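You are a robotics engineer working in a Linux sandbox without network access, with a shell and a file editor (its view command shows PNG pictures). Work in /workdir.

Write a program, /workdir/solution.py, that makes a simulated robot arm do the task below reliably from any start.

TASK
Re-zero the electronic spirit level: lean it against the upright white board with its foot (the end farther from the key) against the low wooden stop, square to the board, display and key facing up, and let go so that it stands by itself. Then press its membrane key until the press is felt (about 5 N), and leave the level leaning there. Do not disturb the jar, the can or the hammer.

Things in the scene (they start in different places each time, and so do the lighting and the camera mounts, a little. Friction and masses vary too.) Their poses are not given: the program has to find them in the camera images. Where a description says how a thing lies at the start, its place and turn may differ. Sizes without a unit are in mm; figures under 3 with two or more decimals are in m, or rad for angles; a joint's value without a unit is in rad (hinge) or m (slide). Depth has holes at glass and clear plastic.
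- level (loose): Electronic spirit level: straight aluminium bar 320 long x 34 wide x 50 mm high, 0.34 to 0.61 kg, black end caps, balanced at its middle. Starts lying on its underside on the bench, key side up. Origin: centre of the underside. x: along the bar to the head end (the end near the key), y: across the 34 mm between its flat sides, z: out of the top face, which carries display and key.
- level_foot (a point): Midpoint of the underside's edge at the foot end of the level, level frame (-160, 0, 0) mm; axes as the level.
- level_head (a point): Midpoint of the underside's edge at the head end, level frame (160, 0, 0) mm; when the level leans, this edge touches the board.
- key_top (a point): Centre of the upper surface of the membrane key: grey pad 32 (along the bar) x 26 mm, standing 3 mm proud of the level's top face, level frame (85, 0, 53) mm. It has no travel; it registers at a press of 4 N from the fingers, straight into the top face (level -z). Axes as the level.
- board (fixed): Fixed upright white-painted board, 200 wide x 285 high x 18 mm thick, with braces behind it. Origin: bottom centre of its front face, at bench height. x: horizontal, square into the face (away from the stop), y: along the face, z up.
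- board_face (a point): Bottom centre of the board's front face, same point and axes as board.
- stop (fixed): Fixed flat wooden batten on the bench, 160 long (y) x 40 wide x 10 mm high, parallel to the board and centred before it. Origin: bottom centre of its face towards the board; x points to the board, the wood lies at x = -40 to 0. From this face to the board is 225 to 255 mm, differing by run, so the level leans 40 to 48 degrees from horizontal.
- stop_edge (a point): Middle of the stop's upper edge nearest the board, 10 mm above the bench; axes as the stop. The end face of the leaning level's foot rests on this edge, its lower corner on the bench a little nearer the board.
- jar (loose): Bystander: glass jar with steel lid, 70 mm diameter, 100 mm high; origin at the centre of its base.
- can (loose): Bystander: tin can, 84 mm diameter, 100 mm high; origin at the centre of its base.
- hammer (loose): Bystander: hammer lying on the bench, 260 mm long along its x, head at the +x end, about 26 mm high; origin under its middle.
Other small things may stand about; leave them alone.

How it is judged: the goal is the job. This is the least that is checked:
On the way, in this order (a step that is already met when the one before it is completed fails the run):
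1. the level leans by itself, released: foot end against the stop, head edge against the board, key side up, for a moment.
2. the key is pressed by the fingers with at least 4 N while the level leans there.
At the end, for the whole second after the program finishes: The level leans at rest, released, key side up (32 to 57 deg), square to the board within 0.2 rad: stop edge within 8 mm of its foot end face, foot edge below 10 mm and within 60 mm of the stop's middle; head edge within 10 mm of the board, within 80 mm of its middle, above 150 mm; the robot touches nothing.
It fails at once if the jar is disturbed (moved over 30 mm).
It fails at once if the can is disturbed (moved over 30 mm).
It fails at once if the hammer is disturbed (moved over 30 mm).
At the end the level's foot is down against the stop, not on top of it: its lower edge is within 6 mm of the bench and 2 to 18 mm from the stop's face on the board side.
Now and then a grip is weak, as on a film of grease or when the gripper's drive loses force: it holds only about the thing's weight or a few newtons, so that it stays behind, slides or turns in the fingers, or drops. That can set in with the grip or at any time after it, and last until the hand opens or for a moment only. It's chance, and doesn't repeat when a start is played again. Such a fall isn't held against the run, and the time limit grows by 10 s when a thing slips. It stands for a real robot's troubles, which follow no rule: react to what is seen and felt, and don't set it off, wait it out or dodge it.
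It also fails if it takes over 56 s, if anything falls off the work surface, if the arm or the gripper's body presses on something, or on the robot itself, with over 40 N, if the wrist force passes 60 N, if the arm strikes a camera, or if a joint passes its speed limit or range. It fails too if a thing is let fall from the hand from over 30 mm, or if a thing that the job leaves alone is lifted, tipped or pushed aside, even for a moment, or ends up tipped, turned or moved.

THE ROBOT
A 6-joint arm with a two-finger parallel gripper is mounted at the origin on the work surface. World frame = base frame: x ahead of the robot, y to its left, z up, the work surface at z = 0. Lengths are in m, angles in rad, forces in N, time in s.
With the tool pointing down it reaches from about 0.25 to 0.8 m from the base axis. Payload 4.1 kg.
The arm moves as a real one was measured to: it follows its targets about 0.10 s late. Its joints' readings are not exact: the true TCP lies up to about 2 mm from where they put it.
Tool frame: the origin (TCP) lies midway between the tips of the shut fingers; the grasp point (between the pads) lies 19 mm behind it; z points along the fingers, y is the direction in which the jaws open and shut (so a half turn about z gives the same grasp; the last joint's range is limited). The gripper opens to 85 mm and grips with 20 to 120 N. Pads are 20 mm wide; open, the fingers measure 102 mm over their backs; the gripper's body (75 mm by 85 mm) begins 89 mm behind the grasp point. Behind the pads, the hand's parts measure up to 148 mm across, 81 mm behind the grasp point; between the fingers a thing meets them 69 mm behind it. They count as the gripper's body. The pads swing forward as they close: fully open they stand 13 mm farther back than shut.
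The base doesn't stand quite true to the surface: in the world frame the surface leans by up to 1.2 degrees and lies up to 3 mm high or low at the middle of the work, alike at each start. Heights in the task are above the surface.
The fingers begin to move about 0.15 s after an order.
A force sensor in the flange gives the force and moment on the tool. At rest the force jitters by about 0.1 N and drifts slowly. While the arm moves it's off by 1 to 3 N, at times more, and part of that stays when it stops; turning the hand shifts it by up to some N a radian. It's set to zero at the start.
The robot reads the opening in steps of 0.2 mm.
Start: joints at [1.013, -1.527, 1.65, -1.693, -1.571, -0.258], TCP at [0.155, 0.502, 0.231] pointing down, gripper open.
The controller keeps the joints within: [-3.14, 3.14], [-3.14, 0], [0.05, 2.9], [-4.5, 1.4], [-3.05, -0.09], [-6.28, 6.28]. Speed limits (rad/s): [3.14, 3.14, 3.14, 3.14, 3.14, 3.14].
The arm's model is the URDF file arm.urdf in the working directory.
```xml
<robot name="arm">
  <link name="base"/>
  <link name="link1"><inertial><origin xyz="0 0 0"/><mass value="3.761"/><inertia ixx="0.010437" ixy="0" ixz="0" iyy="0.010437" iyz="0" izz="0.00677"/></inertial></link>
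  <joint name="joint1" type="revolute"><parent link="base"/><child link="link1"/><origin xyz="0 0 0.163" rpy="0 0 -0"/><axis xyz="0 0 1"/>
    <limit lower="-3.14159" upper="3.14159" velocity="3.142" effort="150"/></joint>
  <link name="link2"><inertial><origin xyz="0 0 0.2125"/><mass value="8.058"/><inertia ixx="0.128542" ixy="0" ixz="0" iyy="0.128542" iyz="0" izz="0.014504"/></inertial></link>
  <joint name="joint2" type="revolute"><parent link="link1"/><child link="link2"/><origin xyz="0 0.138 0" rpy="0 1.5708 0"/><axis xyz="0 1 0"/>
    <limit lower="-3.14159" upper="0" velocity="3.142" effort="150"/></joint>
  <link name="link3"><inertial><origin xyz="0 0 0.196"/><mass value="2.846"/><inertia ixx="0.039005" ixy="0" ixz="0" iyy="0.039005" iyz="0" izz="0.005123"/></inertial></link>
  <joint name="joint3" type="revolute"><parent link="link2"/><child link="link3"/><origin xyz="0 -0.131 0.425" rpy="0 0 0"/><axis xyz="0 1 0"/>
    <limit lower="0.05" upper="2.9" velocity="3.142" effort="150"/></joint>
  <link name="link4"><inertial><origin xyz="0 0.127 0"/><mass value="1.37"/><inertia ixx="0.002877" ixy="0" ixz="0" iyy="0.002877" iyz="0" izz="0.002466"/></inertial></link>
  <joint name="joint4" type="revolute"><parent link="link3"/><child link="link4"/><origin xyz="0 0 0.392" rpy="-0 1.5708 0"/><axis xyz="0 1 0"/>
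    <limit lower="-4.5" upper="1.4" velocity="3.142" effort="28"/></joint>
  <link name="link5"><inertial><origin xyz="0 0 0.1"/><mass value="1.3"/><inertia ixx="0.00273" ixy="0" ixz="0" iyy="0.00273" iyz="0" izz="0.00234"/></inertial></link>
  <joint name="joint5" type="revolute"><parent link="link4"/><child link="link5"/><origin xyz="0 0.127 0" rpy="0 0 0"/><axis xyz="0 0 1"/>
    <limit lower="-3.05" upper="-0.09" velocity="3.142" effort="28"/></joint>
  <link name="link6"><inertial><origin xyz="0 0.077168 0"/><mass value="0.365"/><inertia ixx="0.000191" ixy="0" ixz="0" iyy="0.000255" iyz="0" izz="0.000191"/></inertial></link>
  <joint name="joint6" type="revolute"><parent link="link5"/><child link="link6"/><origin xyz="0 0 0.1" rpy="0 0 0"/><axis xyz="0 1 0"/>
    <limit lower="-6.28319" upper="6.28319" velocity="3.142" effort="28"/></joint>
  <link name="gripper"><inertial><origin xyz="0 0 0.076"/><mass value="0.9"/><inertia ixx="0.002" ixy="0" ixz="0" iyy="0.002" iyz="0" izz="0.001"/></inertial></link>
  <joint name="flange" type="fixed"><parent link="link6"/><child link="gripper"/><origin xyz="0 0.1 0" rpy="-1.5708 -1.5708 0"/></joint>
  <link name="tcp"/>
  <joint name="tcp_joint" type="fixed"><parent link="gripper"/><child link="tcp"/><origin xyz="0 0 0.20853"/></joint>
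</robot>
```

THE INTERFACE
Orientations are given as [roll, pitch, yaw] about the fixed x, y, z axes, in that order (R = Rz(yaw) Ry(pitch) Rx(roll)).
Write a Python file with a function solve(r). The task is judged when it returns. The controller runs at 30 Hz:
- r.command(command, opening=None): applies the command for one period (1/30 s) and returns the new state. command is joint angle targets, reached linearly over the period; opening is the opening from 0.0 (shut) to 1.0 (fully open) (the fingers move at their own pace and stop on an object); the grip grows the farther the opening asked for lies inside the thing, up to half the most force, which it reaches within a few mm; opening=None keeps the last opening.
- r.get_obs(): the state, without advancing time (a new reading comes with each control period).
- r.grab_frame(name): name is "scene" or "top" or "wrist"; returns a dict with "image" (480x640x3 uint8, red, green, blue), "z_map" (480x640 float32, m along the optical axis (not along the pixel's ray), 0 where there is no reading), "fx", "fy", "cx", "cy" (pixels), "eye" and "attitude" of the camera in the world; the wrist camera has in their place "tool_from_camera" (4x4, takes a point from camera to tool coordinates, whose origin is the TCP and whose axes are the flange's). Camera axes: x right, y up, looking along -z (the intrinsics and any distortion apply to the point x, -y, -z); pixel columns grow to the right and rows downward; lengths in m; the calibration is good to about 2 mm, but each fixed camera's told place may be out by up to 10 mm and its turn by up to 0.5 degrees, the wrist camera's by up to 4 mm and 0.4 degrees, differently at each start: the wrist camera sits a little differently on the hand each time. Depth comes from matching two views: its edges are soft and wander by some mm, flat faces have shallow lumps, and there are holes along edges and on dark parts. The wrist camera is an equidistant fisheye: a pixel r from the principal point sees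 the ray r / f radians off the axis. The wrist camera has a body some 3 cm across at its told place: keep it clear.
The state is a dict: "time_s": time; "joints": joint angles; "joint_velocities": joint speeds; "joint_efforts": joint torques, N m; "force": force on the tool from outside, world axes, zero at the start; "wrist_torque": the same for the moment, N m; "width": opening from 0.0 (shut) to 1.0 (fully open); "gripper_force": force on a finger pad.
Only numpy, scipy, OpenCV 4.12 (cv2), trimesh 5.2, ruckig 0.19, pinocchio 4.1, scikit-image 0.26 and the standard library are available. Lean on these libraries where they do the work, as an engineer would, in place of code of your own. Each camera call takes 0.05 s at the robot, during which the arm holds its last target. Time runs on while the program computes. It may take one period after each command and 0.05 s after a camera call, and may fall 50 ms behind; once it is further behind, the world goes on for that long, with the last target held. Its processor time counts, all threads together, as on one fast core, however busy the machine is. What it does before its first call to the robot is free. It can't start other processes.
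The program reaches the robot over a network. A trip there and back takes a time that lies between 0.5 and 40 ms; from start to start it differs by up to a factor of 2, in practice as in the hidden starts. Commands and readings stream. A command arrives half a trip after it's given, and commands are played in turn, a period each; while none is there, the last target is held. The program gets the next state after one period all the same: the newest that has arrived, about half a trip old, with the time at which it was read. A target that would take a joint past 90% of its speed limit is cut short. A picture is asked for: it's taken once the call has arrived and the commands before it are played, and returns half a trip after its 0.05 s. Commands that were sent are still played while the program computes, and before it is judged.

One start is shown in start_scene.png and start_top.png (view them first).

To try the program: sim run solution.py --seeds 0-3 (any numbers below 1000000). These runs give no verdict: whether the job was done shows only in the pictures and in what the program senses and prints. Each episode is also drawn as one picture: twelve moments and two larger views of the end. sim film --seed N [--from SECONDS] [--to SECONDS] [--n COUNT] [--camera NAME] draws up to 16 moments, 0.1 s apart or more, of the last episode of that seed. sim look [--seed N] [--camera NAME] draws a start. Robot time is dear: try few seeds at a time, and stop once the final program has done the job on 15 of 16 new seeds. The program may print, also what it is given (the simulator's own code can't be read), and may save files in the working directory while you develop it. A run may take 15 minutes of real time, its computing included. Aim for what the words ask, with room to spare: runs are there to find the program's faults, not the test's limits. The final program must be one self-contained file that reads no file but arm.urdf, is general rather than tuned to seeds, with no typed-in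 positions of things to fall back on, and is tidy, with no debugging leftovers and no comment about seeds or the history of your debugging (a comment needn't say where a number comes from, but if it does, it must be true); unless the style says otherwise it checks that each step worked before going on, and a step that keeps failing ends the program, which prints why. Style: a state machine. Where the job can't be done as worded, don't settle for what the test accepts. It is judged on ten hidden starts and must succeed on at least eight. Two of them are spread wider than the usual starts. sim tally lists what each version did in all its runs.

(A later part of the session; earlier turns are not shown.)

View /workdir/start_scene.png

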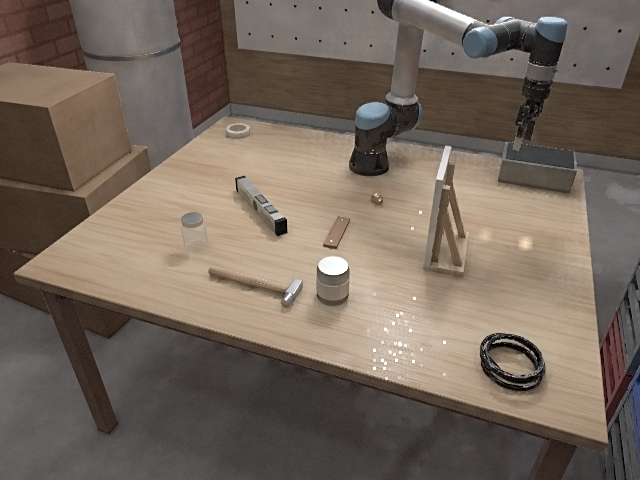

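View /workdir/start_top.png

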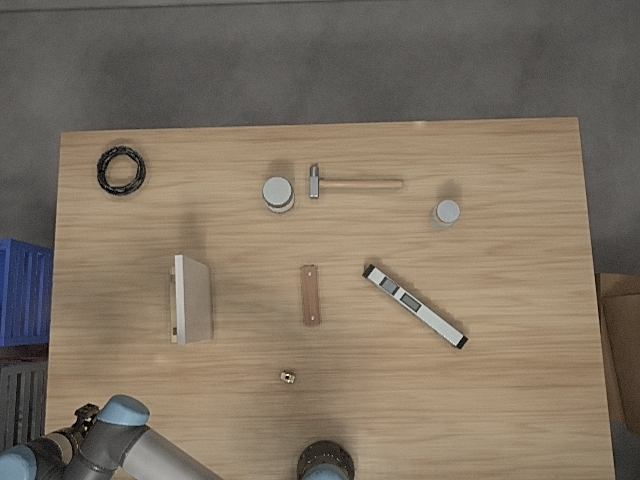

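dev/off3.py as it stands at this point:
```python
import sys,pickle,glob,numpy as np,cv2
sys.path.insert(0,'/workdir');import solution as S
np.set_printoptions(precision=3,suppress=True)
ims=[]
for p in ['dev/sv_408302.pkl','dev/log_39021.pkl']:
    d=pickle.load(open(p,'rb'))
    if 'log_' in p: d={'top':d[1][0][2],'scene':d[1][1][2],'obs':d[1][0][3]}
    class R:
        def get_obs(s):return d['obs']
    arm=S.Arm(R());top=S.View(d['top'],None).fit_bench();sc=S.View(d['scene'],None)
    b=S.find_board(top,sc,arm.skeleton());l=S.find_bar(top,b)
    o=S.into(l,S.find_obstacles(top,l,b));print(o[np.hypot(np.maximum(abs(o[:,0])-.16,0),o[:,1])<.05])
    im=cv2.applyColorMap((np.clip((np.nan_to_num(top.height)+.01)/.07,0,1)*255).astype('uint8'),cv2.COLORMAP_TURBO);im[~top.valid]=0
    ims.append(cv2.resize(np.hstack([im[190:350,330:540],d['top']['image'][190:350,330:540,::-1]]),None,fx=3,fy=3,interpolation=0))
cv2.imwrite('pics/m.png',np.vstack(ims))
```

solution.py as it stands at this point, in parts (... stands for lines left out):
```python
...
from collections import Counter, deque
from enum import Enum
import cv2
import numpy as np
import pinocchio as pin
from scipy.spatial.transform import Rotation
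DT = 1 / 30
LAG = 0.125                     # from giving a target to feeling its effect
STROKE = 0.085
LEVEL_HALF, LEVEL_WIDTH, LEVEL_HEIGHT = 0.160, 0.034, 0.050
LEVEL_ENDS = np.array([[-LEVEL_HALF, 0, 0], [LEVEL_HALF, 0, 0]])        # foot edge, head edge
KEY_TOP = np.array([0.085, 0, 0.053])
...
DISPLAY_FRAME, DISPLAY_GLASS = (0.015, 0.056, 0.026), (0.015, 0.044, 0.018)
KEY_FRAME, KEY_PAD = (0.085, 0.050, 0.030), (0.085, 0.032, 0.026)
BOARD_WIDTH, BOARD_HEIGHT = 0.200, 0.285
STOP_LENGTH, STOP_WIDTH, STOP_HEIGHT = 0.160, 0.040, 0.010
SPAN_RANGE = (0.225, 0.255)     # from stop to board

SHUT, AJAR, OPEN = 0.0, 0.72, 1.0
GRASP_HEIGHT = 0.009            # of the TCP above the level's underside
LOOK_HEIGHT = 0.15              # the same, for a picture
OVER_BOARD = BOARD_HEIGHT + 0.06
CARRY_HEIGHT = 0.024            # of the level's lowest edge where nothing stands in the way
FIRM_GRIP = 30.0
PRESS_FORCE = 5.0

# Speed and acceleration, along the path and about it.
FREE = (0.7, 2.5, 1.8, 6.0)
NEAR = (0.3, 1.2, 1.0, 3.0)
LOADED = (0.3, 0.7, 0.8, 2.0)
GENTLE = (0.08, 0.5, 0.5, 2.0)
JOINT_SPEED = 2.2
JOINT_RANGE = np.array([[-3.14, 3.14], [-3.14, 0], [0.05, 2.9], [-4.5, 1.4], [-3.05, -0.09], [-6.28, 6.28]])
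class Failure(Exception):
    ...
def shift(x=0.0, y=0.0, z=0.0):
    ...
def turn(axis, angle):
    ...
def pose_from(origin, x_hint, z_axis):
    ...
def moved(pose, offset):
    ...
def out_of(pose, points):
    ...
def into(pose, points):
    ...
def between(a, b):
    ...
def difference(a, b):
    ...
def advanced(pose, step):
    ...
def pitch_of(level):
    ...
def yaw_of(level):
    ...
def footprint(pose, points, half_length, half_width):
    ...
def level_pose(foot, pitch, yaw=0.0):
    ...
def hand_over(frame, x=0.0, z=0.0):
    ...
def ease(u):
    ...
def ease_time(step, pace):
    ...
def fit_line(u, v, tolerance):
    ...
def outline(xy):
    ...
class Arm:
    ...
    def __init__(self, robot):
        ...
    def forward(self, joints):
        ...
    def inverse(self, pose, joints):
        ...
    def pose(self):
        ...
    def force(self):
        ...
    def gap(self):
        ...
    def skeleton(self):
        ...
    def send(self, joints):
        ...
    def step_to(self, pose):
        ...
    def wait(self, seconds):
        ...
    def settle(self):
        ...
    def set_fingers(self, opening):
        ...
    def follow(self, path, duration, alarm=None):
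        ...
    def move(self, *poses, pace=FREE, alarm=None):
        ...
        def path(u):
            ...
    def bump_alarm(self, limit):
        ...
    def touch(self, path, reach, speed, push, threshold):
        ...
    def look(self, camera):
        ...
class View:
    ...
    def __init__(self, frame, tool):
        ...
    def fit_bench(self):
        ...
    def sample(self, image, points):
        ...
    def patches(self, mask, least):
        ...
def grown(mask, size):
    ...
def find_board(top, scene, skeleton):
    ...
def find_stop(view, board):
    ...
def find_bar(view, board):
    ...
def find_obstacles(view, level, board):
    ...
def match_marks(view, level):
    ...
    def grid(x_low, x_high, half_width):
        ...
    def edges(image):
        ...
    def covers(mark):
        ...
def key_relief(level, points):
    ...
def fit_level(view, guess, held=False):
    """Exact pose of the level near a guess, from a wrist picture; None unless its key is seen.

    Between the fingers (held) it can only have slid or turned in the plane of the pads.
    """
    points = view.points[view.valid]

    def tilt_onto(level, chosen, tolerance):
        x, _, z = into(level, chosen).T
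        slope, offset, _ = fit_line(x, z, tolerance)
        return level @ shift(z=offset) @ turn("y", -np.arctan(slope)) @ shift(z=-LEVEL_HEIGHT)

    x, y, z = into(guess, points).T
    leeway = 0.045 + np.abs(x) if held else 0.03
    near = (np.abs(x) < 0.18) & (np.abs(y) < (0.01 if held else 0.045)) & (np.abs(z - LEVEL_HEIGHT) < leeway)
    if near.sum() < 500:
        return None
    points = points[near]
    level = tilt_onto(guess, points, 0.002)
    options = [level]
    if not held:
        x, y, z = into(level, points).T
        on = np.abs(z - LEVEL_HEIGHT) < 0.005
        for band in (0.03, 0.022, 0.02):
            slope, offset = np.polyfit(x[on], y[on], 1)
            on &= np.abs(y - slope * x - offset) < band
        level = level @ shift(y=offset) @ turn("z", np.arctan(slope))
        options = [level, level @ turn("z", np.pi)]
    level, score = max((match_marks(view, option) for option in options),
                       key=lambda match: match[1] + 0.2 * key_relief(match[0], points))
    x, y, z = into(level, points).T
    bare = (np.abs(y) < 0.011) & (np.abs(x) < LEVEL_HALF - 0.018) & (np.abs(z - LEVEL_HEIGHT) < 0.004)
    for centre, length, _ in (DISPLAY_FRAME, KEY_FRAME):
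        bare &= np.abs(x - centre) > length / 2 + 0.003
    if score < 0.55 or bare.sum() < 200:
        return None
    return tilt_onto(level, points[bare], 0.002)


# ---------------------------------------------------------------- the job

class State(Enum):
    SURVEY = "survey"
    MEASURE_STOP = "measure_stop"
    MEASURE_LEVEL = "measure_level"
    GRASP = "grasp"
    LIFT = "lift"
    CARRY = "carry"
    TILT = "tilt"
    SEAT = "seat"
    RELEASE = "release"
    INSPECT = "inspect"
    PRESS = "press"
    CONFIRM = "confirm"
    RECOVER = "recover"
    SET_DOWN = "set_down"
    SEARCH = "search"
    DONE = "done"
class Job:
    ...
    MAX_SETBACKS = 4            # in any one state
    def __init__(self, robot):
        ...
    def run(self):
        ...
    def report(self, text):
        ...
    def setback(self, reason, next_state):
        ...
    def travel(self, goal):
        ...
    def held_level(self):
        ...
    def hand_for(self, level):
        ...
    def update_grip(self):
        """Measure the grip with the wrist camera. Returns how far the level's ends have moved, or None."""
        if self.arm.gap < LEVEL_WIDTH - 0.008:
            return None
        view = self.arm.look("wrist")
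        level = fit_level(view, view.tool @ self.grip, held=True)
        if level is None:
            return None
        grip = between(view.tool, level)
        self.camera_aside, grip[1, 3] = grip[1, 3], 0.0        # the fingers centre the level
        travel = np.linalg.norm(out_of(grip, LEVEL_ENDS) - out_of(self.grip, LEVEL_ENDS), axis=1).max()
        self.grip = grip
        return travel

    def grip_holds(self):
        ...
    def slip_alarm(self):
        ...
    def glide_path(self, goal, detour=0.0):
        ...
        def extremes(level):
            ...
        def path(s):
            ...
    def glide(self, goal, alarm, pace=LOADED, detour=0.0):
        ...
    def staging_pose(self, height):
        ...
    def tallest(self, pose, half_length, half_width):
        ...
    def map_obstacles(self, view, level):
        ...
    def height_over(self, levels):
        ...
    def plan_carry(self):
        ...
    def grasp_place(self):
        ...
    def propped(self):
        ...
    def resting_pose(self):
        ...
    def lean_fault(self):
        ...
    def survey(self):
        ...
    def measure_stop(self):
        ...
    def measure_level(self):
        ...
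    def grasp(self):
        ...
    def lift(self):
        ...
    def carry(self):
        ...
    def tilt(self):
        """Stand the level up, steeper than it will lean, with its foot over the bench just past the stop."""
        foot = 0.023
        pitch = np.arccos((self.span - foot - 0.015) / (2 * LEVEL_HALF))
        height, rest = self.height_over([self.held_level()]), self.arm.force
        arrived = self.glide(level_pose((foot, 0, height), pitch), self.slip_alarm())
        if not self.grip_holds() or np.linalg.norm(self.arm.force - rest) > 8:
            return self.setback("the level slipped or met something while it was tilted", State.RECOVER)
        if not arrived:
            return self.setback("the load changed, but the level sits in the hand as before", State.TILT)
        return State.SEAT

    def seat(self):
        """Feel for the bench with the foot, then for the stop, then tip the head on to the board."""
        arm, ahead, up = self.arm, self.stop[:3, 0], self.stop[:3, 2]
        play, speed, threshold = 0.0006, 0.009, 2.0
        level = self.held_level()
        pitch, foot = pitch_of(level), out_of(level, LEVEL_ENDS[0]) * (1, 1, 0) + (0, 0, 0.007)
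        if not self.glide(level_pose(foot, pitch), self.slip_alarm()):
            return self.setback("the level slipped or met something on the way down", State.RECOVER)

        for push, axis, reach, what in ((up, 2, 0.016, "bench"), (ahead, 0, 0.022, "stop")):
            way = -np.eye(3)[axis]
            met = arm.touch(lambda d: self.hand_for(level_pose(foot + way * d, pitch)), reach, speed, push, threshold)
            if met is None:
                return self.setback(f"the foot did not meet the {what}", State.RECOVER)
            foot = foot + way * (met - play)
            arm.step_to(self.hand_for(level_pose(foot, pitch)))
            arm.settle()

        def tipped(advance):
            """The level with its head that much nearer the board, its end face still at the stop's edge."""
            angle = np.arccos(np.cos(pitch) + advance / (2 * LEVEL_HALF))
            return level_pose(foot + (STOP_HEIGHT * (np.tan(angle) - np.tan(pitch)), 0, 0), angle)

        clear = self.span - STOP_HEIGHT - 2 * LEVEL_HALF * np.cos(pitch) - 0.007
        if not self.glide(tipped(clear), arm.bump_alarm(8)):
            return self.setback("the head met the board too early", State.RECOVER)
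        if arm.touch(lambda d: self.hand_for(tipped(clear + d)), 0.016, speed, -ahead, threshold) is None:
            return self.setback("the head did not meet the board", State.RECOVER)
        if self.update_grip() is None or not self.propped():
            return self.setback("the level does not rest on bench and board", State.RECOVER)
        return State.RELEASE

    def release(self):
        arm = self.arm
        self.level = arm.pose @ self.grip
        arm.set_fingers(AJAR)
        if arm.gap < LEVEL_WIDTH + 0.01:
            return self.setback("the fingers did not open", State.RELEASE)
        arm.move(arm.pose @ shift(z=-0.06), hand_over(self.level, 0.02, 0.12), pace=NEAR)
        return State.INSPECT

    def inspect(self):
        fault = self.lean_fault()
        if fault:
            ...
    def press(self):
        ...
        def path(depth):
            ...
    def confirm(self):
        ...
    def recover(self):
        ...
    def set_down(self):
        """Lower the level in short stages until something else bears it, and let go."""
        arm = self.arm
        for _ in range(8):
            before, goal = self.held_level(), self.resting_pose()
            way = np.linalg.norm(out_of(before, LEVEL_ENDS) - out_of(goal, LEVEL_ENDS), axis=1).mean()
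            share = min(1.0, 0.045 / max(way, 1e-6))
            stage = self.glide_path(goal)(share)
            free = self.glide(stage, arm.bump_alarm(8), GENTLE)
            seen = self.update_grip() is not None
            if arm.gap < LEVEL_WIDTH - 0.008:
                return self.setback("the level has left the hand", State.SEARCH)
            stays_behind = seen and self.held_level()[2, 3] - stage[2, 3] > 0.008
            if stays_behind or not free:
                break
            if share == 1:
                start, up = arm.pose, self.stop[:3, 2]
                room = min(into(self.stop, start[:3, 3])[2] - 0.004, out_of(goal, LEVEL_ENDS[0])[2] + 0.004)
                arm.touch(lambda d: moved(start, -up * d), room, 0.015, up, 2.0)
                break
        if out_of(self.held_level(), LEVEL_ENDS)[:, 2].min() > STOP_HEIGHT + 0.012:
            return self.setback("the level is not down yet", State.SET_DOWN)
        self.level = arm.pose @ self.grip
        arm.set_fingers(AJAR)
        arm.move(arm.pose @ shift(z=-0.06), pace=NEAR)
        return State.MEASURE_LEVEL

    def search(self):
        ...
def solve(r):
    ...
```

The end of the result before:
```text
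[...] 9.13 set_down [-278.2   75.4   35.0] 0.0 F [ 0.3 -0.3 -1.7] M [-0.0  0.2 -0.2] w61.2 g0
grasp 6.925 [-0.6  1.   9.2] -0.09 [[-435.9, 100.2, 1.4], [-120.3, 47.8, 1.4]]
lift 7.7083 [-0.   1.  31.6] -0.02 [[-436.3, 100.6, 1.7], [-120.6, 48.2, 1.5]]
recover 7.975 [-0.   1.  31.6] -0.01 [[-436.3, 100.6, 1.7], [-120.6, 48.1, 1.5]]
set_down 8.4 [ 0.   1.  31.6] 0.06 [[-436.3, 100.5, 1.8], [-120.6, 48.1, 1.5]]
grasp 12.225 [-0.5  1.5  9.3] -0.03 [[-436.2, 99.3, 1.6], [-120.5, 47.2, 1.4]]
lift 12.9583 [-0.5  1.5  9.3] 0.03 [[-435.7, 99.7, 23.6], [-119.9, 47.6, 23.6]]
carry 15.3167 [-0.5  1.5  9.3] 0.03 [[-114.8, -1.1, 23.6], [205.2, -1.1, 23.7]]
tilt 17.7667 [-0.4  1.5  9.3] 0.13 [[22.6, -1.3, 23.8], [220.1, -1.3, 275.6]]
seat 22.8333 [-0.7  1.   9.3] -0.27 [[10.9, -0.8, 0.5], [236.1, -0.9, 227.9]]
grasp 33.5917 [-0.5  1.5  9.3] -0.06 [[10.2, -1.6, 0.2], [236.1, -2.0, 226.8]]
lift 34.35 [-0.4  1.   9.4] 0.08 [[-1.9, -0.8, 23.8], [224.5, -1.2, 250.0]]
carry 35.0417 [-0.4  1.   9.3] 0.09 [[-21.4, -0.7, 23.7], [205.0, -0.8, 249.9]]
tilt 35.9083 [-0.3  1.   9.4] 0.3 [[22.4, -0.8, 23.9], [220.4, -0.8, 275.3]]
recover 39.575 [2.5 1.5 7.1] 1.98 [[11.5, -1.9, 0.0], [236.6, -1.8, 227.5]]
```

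```bash
cd /workdir && python - <<'E'
s=open('solution.py').read()
def rep(a,b):
    global s
    assert s.count(a)==1,a
    s=s.replace(a,b)
a=s.index('    def seat(self):');b=s.index('    def release(self):')
s=s[:a]+'''    def seat(self):
        """Feel for the bench with the foot, and then for the stop."""
        arm, level = self.arm, self.held_level()
        lowered = moved(level, (0, 0, 0.007 - out_of(level, LEVEL_ENDS[0])[2]))
        if not self.glide(lowered, self.slip_alarm()):
            return self.setback("the level slipped or met something on the way down", State.RECOVER)
        for what, push, reach in (("bench", self.stop[:3, 2], 0.016), ("stop", self.stop[:3, 0], 0.022)):
            start = arm.pose
            met = arm.touch(lambda d: moved(start, -push * d), reach, TOUCH_SPEED, push, TOUCH_FORCE)
            if met is None:
                return self.setback(f"the foot did not meet the {what}", State.RECOVER)
            arm.step_to(moved(start, -push * (met - 0.0006)))       # just clear of it again
            arm.settle()
        foot = None if self.update_grip() is None else out_of(self.held_level(), LEVEL_ENDS[0])
        if foot is None or not 0.002 < foot[0] < 0.024 or foot[2] > 0.007:
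            return self.setback("the foot is not down at the stop", State.RECOVER)
        return State.LEAN

    def lean(self):
        """Tip the level about its foot until the head is felt to meet the board."""
        arm, level = self.arm, self.held_level()
        pitch, (foot, head) = pitch_of(level), out_of(level, LEVEL_ENDS)

        def tipped(advance):
            """The level with its head that much farther from its foot, its end face still at the stop's edge."""
            angle = np.arccos(np.cos(pitch) + advance / (2 * LEVEL_HALF))
            return level_pose(foot + (STOP_HEIGHT * (np.tan(angle) - np.tan(pitch)), 0, 0), angle, yaw_of(level))

        clear = max(0.0, self.span - head[0] - 0.006)
        if not self.glide(tipped(clear), arm.bump_alarm(8), GENTLE):
            return self.setback("the head met the board too early", State.RECOVER)
        if arm.touch(lambda d: self.hand_for(tipped(clear + d)), 0.02, TOUCH_SPEED, -self.stop[:3, 0],
                     TOUCH_FORCE) is None:
            return self.setback("the head did not meet the board", State.RECOVER)
        if self.update_grip() is None or not self.propped():
            return self.setback("the level does not rest on bench and board", State.RECOVER)
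        return State.RELEASE

'''+s[b:]
rep('''    SEAT = "seat"
''','''    SEAT = "seat"
    LEAN = "lean"
''')
rep("PRESS_FORCE = 5.0\n","TOUCH_SPEED, TOUCH_FORCE = 0.009, 2.0\nPRESS_FORCE = 5.0\n")
rep("room, 0.015, up, 2.0)","room, 1.5 * TOUCH_SPEED, up, TOUCH_FORCE)")
rep('''        self.camera_aside, grip[1, 3] = grip[1, 3], 0.0        # the fingers centre the level
''','''        if self.arm.obs["gripper_force"] > FIRM_GRIP:           # the fingers centre the level
            self.camera_aside = grip[1, 3]
        grip[1, 3] -= self.camera_aside
''')
rep('''            on &= np.abs(y - slope * x - offset) < band
''','''            on &= np.abs(y - slope * x - offset) < band
            if on.sum() < 200:
                return None
''')
rep("Stand the level up, steeper","Stand the level up, steeper")
open('solution.py','w').write(s)
E
awk 'length>120' solution.py; python -m pyflakes solution.py 2>/dev/null; sim run solution.py --seeds 200-203 | grep -Ev ' s  [a-z_]+$|printed'
```

```text
seed 200: ran (26.93 s, 0.15 s of it while the program computed)
  peaks (forces smoothed over 0.04 s; joint_speed as a share of its limit): {'wrist_N': 7.44, 'joint_speed': 0.65}
      2.7 s    the stop is 236 mm from the board
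     19.6 s    lean 44.6 deg, skew 0.1 deg, foot 0.4 mm from the stop and 0.7 mm up, head -2.3 mm from the board
     24.7 s    pressed with 5.4 N
     25.6 s    lean 44.6 deg, skew 0.0 deg, foot 0.4 mm from the stop and 0.7 mm up, head -2.3 mm from the board
     25.6 s  done: the key was pressed and the level leans in place
seed 201: ran (25.64 s, 0.25 s of it while the program computed)
  peaks (forces smoothed over 0.04 s; joint_speed as a share of its limit): {'wrist_N': 5.77, 'joint_speed': 0.66}
      3.6 s    the stop is 235 mm from the board
     18.9 s    lean 45.5 deg, skew 0.0 deg, foot 0.7 mm from the stop and 2.0 mm up, head -0.4 mm from the board
     23.4 s    pressed with 5.6 N
     24.3 s    lean 45.5 deg, skew 0.0 deg, foot 0.4 mm from the stop and 1.6 mm up, head -0.0 mm from the board
     24.3 s  done: the key was pressed and the level leans in place
seed 202: ran (26.52 s, 0.12 s of it while the program computed)
  peaks (forces smoothed over 0.04 s; joint_speed as a share of its limit): {'wrist_N': 8.2, 'joint_speed': 0.65}
      3.6 s    the stop is 246 mm from the board
     19.5 s    lean 42.2 deg, skew -0.1 deg, foot 1.0 mm from the stop and 0.7 mm up, head -1.6 mm from the board
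     24.3 s    pressed with 5.6 N
     25.2 s    lean 42.2 deg, skew -0.1 deg, foot 1.4 mm from the stop and 1.0 mm up, head -1.9 mm from the board
     25.2 s  done: the key was pressed and the level leans in place
seed 203: ran (25.17 s, 0.14 s of it while the program computed)
  peaks (forces smoothed over 0.04 s; joint_speed as a share of its limit): {'wrist_N': 7.79, 'joint_speed': 0.66}
      2.7 s    the stop is 243 mm from the board
     18.5 s    lean 42.4 deg, skew 0.1 deg, foot 1.3 mm from the stop and -0.8 mm up, head -3.5 mm from the board
     22.9 s    pressed with 5.5 N
     23.9 s    lean 42.4 deg, skew 0.1 deg, foot 1.2 mm from the stop and -0.8 mm up, head -3.6 mm from the board
     23.9 s  done: the key was pressed and the level leans in place
seed 200 drawn, picture: /workdir/pics/film_44_200.png
seed 201 drawn, picture: /workdir/pics/film_44_201.png
seed 202 drawn, picture: /workdir/pics/film_44_202.png
seed 203 drawn, picture: /workdir/pics/film_44_203.png
4 run
```

```bash
cd /workdir && sim run solution.py --seeds 204-209 | grep -Ev ' s  [a-z_]+$|printed|drawn'
```

```text
seed 204: ran (24.72 s, 0.12 s of it while the program computed)
  peaks (forces smoothed over 0.04 s; joint_speed as a share of its limit): {'wrist_N': 11.17, 'joint_speed': 0.64}
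      2.6 s    the stop is 255 mm from the board
     17.9 s    lean 39.7 deg, skew -0.1 deg, foot 0.4 mm from the stop and 2.1 mm up, head -0.3 mm from the board
     22.5 s    pressed with 5.5 N
     23.4 s    lean 39.7 deg, skew -0.1 deg, foot 0.4 mm from the stop and 2.1 mm up, head -0.3 mm from the board
     23.4 s  done: the key was pressed and the level leans in place
seed 205: ran (26.06 s, 0.15 s of it while the program computed)
  peaks (forces smoothed over 0.04 s; joint_speed as a share of its limit): {'wrist_N': 7.59, 'joint_speed': 0.65}
      2.7 s    the stop is 243 mm from the board
     18.1 s    lean 43.2 deg, skew -0.3 deg, foot -0.7 mm from the stop and 2.2 mm up, head 1.0 mm from the board
     23.8 s    pressed with 5.3 N
     24.8 s    lean 43.2 deg, skew -0.2 deg, foot -0.7 mm from the stop and 2.2 mm up, head 1.0 mm from the board
     24.8 s  done: the key was pressed and the level leans in place
seed 206: ran (24.87 s, 0.18 s of it while the program computed)
  peaks (forces smoothed over 0.04 s; joint_speed as a share of its limit): {'wrist_N': 7.92, 'joint_speed': 0.65}
      2.7 s    the stop is 228 mm from the board
     17.8 s    lean 47.2 deg, skew 0.1 deg, foot 0.1 mm from the stop and 1.5 mm up, head -0.3 mm from the board
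     22.6 s    pressed with 5.5 N
     23.5 s    lean 47.2 deg, skew -0.0 deg, foot 0.4 mm from the stop and 1.9 mm up, head -0.6 mm from the board
     23.5 s  done: the key was pressed and the level leans in place
seed 207: ran (26.32 s, 0.12 s of it while the program computed)
  peaks (forces smoothed over 0.04 s; joint_speed as a share of its limit): {'wrist_N': 9.88, 'joint_speed': 0.66}
      2.4 s    the stop is 230 mm from the board
     18.1 s    lean 46.6 deg, skew -0.3 deg, foot 0.1 mm from the stop and 0.3 mm up, head -1.2 mm from the board
     24.1 s    pressed with 5.4 N
     25.0 s    lean 46.5 deg, skew -0.1 deg, foot -0.0 mm from the stop and 0.3 mm up, head -1.1 mm from the board
     25.0 s  done: the key was pressed and the level leans in place
seed 208: ran (28.22 s, 0.19 s of it while the program computed)
  peaks (forces smoothed over 0.04 s; joint_speed as a share of its limit): {'wrist_N': 9.24, 'joint_speed': 0.66}
      3.4 s    the stop is 226 mm from the board
     19.5 s    lean 47.4 deg, skew -0.1 deg, foot -0.3 mm from the stop and -0.7 mm up, head -1.5 mm from the board
     25.9 s    pressed with 5.6 N
     26.9 s    lean 47.4 deg, skew -0.1 deg, foot -0.3 mm from the stop and -0.7 mm up, head -1.5 mm from the board
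     26.9 s  done: the key was pressed and the level leans in place
seed 209: ran (27.27 s, 0.21 s of it while the program computed)
  peaks (forces smoothed over 0.04 s; joint_speed as a share of its limit): {'wrist_N': 7.95, 'joint_speed': 0.66}
      2.5 s    the stop is 249 mm from the board
     18.8 s    lean 40.8 deg, skew 0.2 deg, foot -0.3 mm from the stop and -1.0 mm up, head -1.8 mm from the board
     25.0 s    pressed with 5.7 N
     26.0 s    lean 40.8 deg, skew 0.2 deg, foot -0.3 mm from the stop and -1.0 mm up, head -1.8 mm from the board
     26.0 s  done: the key was pressed and the level leans in place
6 run
```

```bash
cd /workdir && sim run solution.py --seeds 210-215 | grep -Ev ' s  [a-z_]+$|printed|drawn'; python - <<'E'
import cv2,glob,numpy as np
ims=[]
for s in range(200,216):
    im=cv2.imread(sorted(glob.glob(f'pics/film_*_{s}.png'))[-1])
    t=np.hstack([im[450:675,900:1200][30:200,40:280],cv2.resize(im[675:,600:][90:400,30:500],(258,170))])
    cv2.putText(t,str(s),(5,160),0,.6,(0,255,255),2);ims.append(t)
cv2.imwrite('pics/m.png',np.vstack([np.hstack(ims[i:i+4]) for i in range(0,16,4)]))
E
```

View /workdir/pics/m.png

```text
seed 210: ran (32.08 s, 0.18 s of it while the program computed)
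  peaks (forces smoothed over 0.04 s; joint_speed as a share of its limit): {'wrist_N': 6.22, 'joint_speed': 0.66}
      3.7 s    the stop is 253 mm from the board
      7.7 s    the level did not come up with the hand
     24.4 s    lean 39.6 deg, skew -0.0 deg, foot 0.4 mm from the stop and -0.9 mm up, head -1.9 mm from the board
     29.9 s    pressed with 5.3 N
     30.8 s    lean 39.6 deg, skew -0.0 deg, foot 0.3 mm from the stop and -0.8 mm up, head -1.9 mm from the board
     30.8 s  done: the key was pressed and the level leans in place
seed 211: ran (26.52 s, 0.21 s of it while the program computed)
  peaks (forces smoothed over 0.04 s; joint_speed as a share of its limit): {'wrist_N': 7.1, 'joint_speed': 0.65}
      3.1 s    the stop is 245 mm from the board
     18.9 s    lean 42.4 deg, skew -0.2 deg, foot -0.4 mm from the stop and 1.4 mm up, head -0.3 mm from the board
     24.3 s    pressed with 5.4 N
     25.2 s    lean 42.4 deg, skew -0.2 deg, foot -0.5 mm from the stop and 1.5 mm up, head -0.3 mm from the board
     25.2 s  done: the key was pressed and the level leans in place
seed 212: ran (26.43 s, 0.26 s of it while the program computed)
  peaks (forces smoothed over 0.04 s; joint_speed as a share of its limit): {'wrist_N': 11.02, 'joint_speed': 0.66}
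      3.3 s    the stop is 250 mm from the board
     18.8 s    lean 41.1 deg, skew -0.2 deg, foot 0.7 mm from the stop and 1.8 mm up, head -0.2 mm from the board
     24.2 s    pressed with 5.6 N
     25.1 s    lean 41.1 deg, skew -0.1 deg, foot 0.7 mm from the stop and 1.9 mm up, head -0.2 mm from the board
     25.1 s  done: the key was pressed and the level leans in place
seed 213: ran (27.33 s, 0.11 s of it while the program computed)
  peaks (forces smoothed over 0.04 s; joint_speed as a share of its limit): {'wrist_N': 7.74, 'joint_speed': 0.65}
      2.4 s    the stop is 243 mm from the board
     19.4 s    lean 43.1 deg, skew -0.1 deg, foot 0.9 mm from the stop and -0.5 mm up, head -1.3 mm from the board
     25.1 s    pressed with 5.4 N
     26.0 s    lean 43.1 deg, skew -0.1 deg, foot 0.9 mm from the stop and -0.5 mm up, head -1.3 mm from the board
     26.0 s  done: the key was pressed and the level leans in place
seed 214: ran (25.85 s, 0.12 s of it while the program computed)
  peaks (forces smoothed over 0.04 s; joint_speed as a share of its limit): {'wrist_N': 7.69, 'joint_speed': 0.66}
      3.1 s    the stop is 240 mm from the board
     18.3 s    lean 43.7 deg, skew -0.1 deg, foot -0.2 mm from the stop and 1.5 mm up, head -0.9 mm from the board
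     23.6 s    pressed with 5.5 N
     24.6 s    lean 43.7 deg, skew -0.1 deg, foot -0.2 mm from the stop and 1.5 mm up, head -0.9 mm from the board
     24.6 s  done: the key was pressed and the level leans in place
seed 215: ran (25.44 s, 0.14 s of it while the program computed)
  peaks (forces smoothed over 0.04 s; joint_speed as a share of its limit): {'wrist_N': 8.25, 'joint_speed': 0.65}
      3.0 s    the stop is 241 mm from the board
     18.6 s    lean 44.2 deg, skew 0.1 deg, foot 0.5 mm from the stop and 3.4 mm up, head 0.8 mm from the board
     23.2 s    pressed with 5.3 N
     24.1 s    lean 44.2 deg, skew 0.1 deg, foot 0.5 mm from the stop and 3.4 mm up, head 0.8 mm from the board
     24.1 s  done: the key was pressed and the level leans in place
6 run
```

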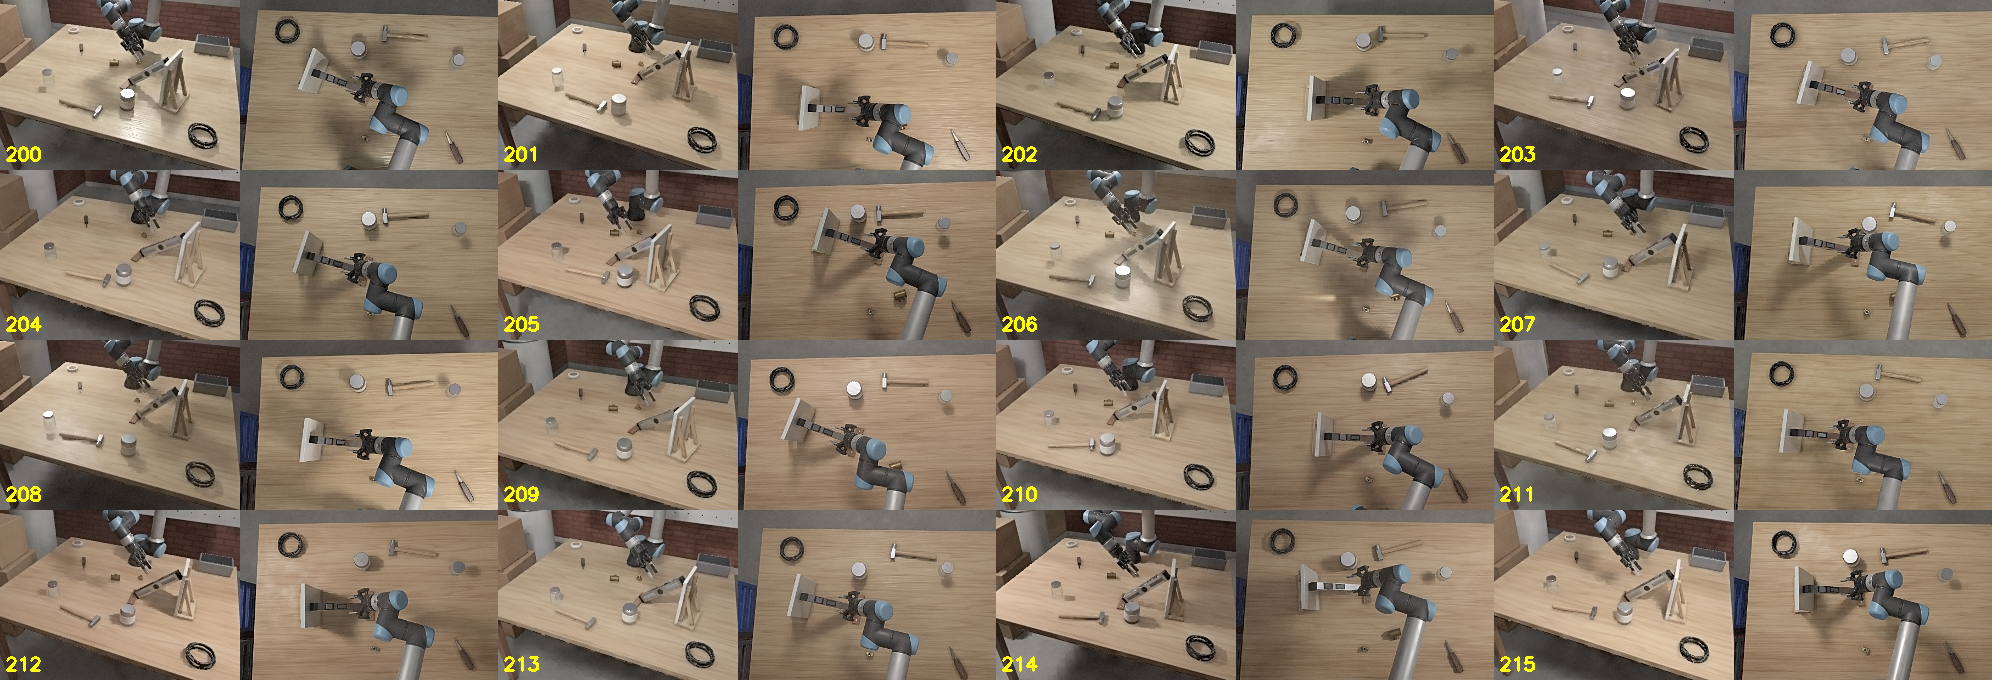

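```bash
cd /workdir && python - <<'E'
import cv2,glob,numpy as np
ims=[]
for s in range(200,216):
    im=cv2.imread(sorted(glob.glob(f'pics/film_*_{s}.png'))[-1])
    d=cv2.absdiff(im[0:225,0:300],im[450:675,900:1200])[30:200,30:280]
    t=cv2.resize(np.clip(d*4.,0,255).astype('uint8'),None,fx=1.8,fy=1.8)
    cv2.putText(t,str(s),(5,290),0,.6,(0,255,255),2);ims.append(t)
cv2.imwrite('pics/m.png',np.vstack([np.hstack(ims[i:i+4]) for i in range(0,16,4)]))
E
sim tally | tail -25; grep -n -i -E 'seed|debug|pickle|open\(' solution.py; wc -l solution.py
```

View /workdir/pics/m.png

```text
versions 1-2: 2 runs
version 3, dev/run.py: 2 runs, on seeds 1-2; peak wrist force 9 N, highest fall 0 mm, largest shift of a thing to be left alone 0 mm
version 4, dev/run.py: 4 runs, on seeds 3-6; peak wrist force 9 N, highest fall 0 mm, largest shift of a thing to be left alone 0 mm
version 5, dev/run.py: 1 runs, on seeds 7; peak wrist force 9 N, highest fall 38 mm, largest shift of a thing to be left alone 0 mm
version 6, dev/run.py: 1 runs, on seeds 8; peak wrist force 8 N, highest fall 35 mm, largest shift of a thing to be left alone 0 mm
version 7, dev/run.py: 1 runs, on seeds 9; peak wrist force 8 N, highest fall 0 mm, largest shift of a thing to be left alone 0 mm
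version 8, dev/run.py: 1 runs, on seeds 10; peak wrist force 9 N, highest fall 3 mm, largest shift of a thing to be left alone 0 mm
version 9, dev/cap2.py: 24 runs, on seeds 100-123; peak wrist force 0 N, highest fall 0 mm, largest shift of a thing to be left alone 0 mm
version 10, dev/run.py: 1 runs, on seeds 11; peak wrist force 16 N, highest fall 10 mm, largest shift of a thing to be left alone 0 mm
version 11, dev/run.py: 1 runs, on seeds 12; peak wrist force 10 N, highest fall 0 mm, largest shift of a thing to be left alone 0 mm
version 12, dev/run.py: 1 runs, on seeds 13; peak wrist force 13 N, highest fall 0 mm, largest shift of a thing to be left alone 0 mm
version 13, dev/run.py: 1 runs, on seeds 14; peak wrist force 24 N, highest fall 0 mm, largest shift of a thing to be left alone 0 mm
version 14, solution.py as it stands: 16 runs, on seeds 200-215; peak wrist force 11 N, highest fall 0 mm, largest shift of a thing to be left alone 0 mm
973 solution.py
```

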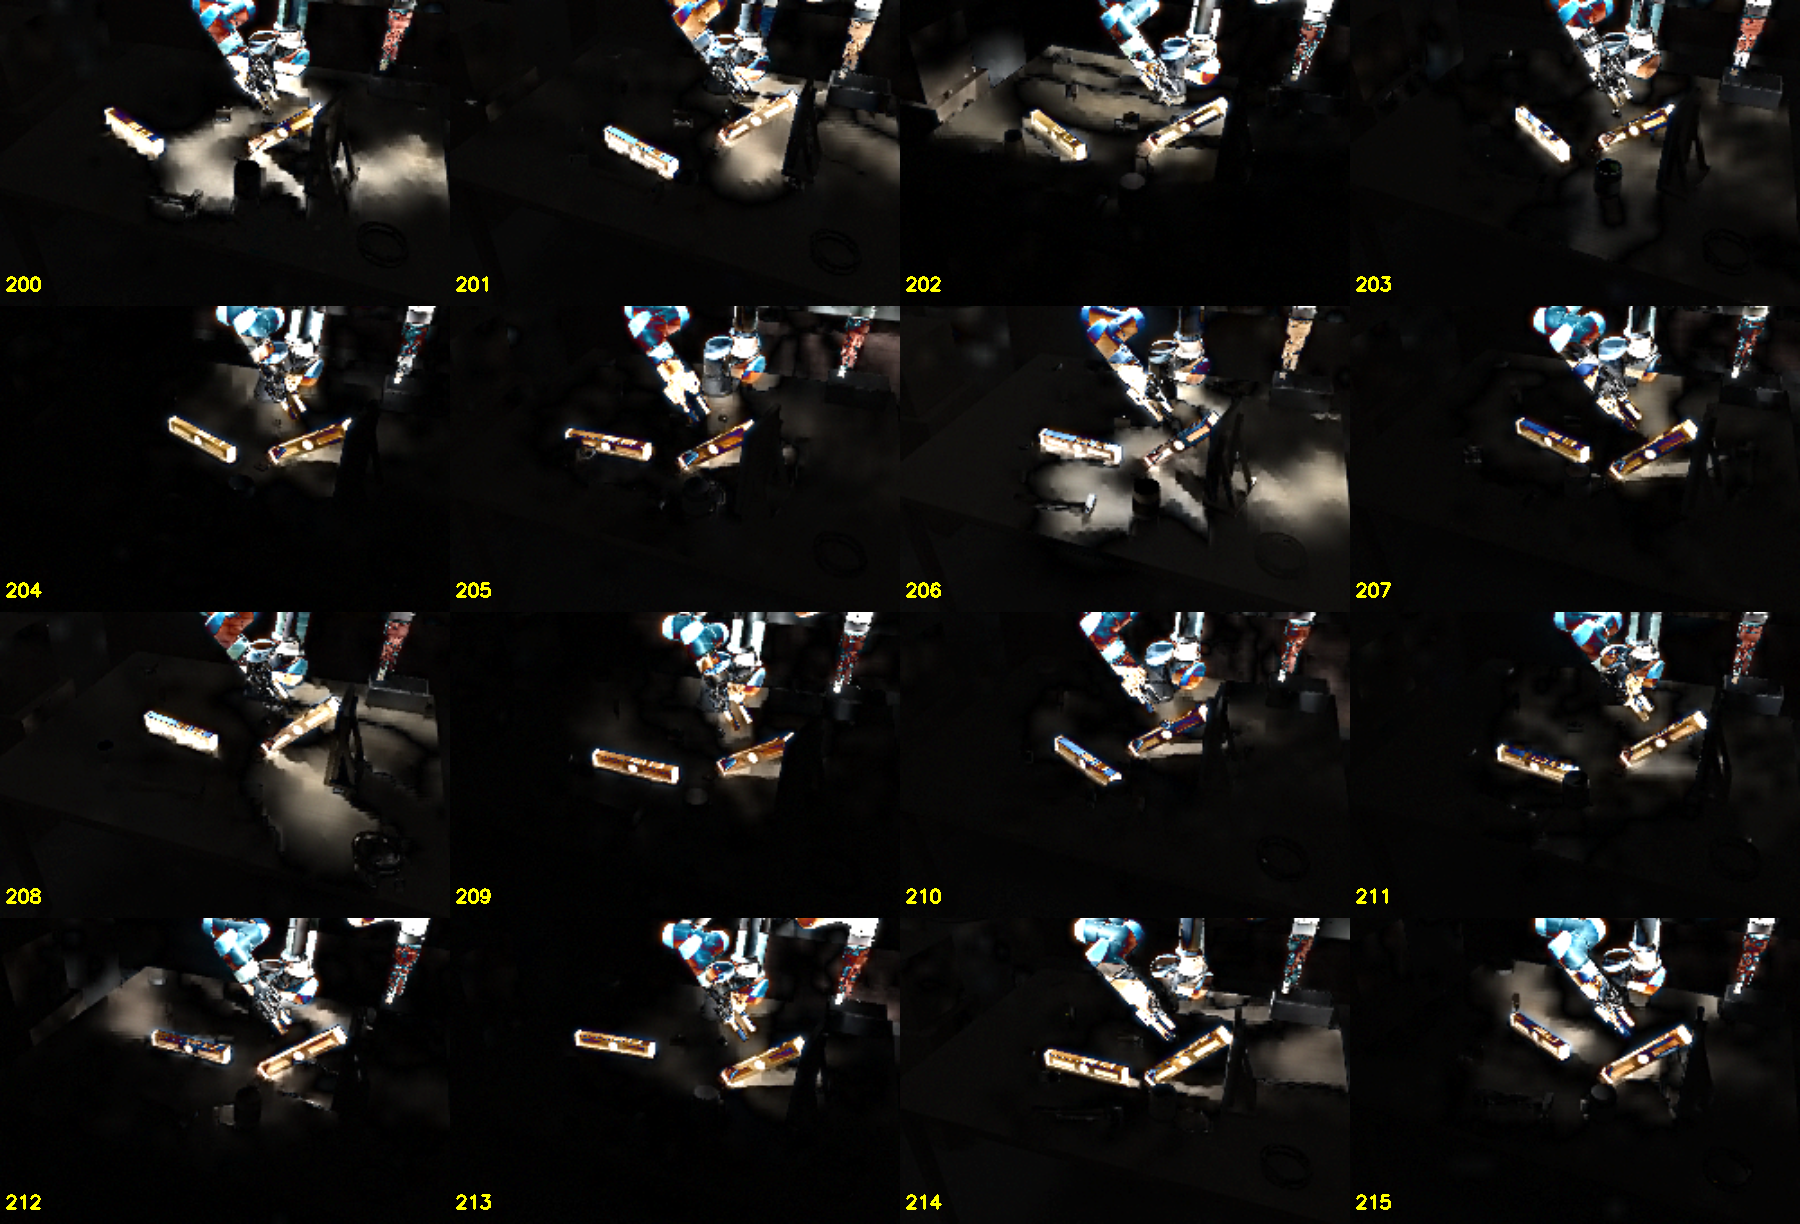

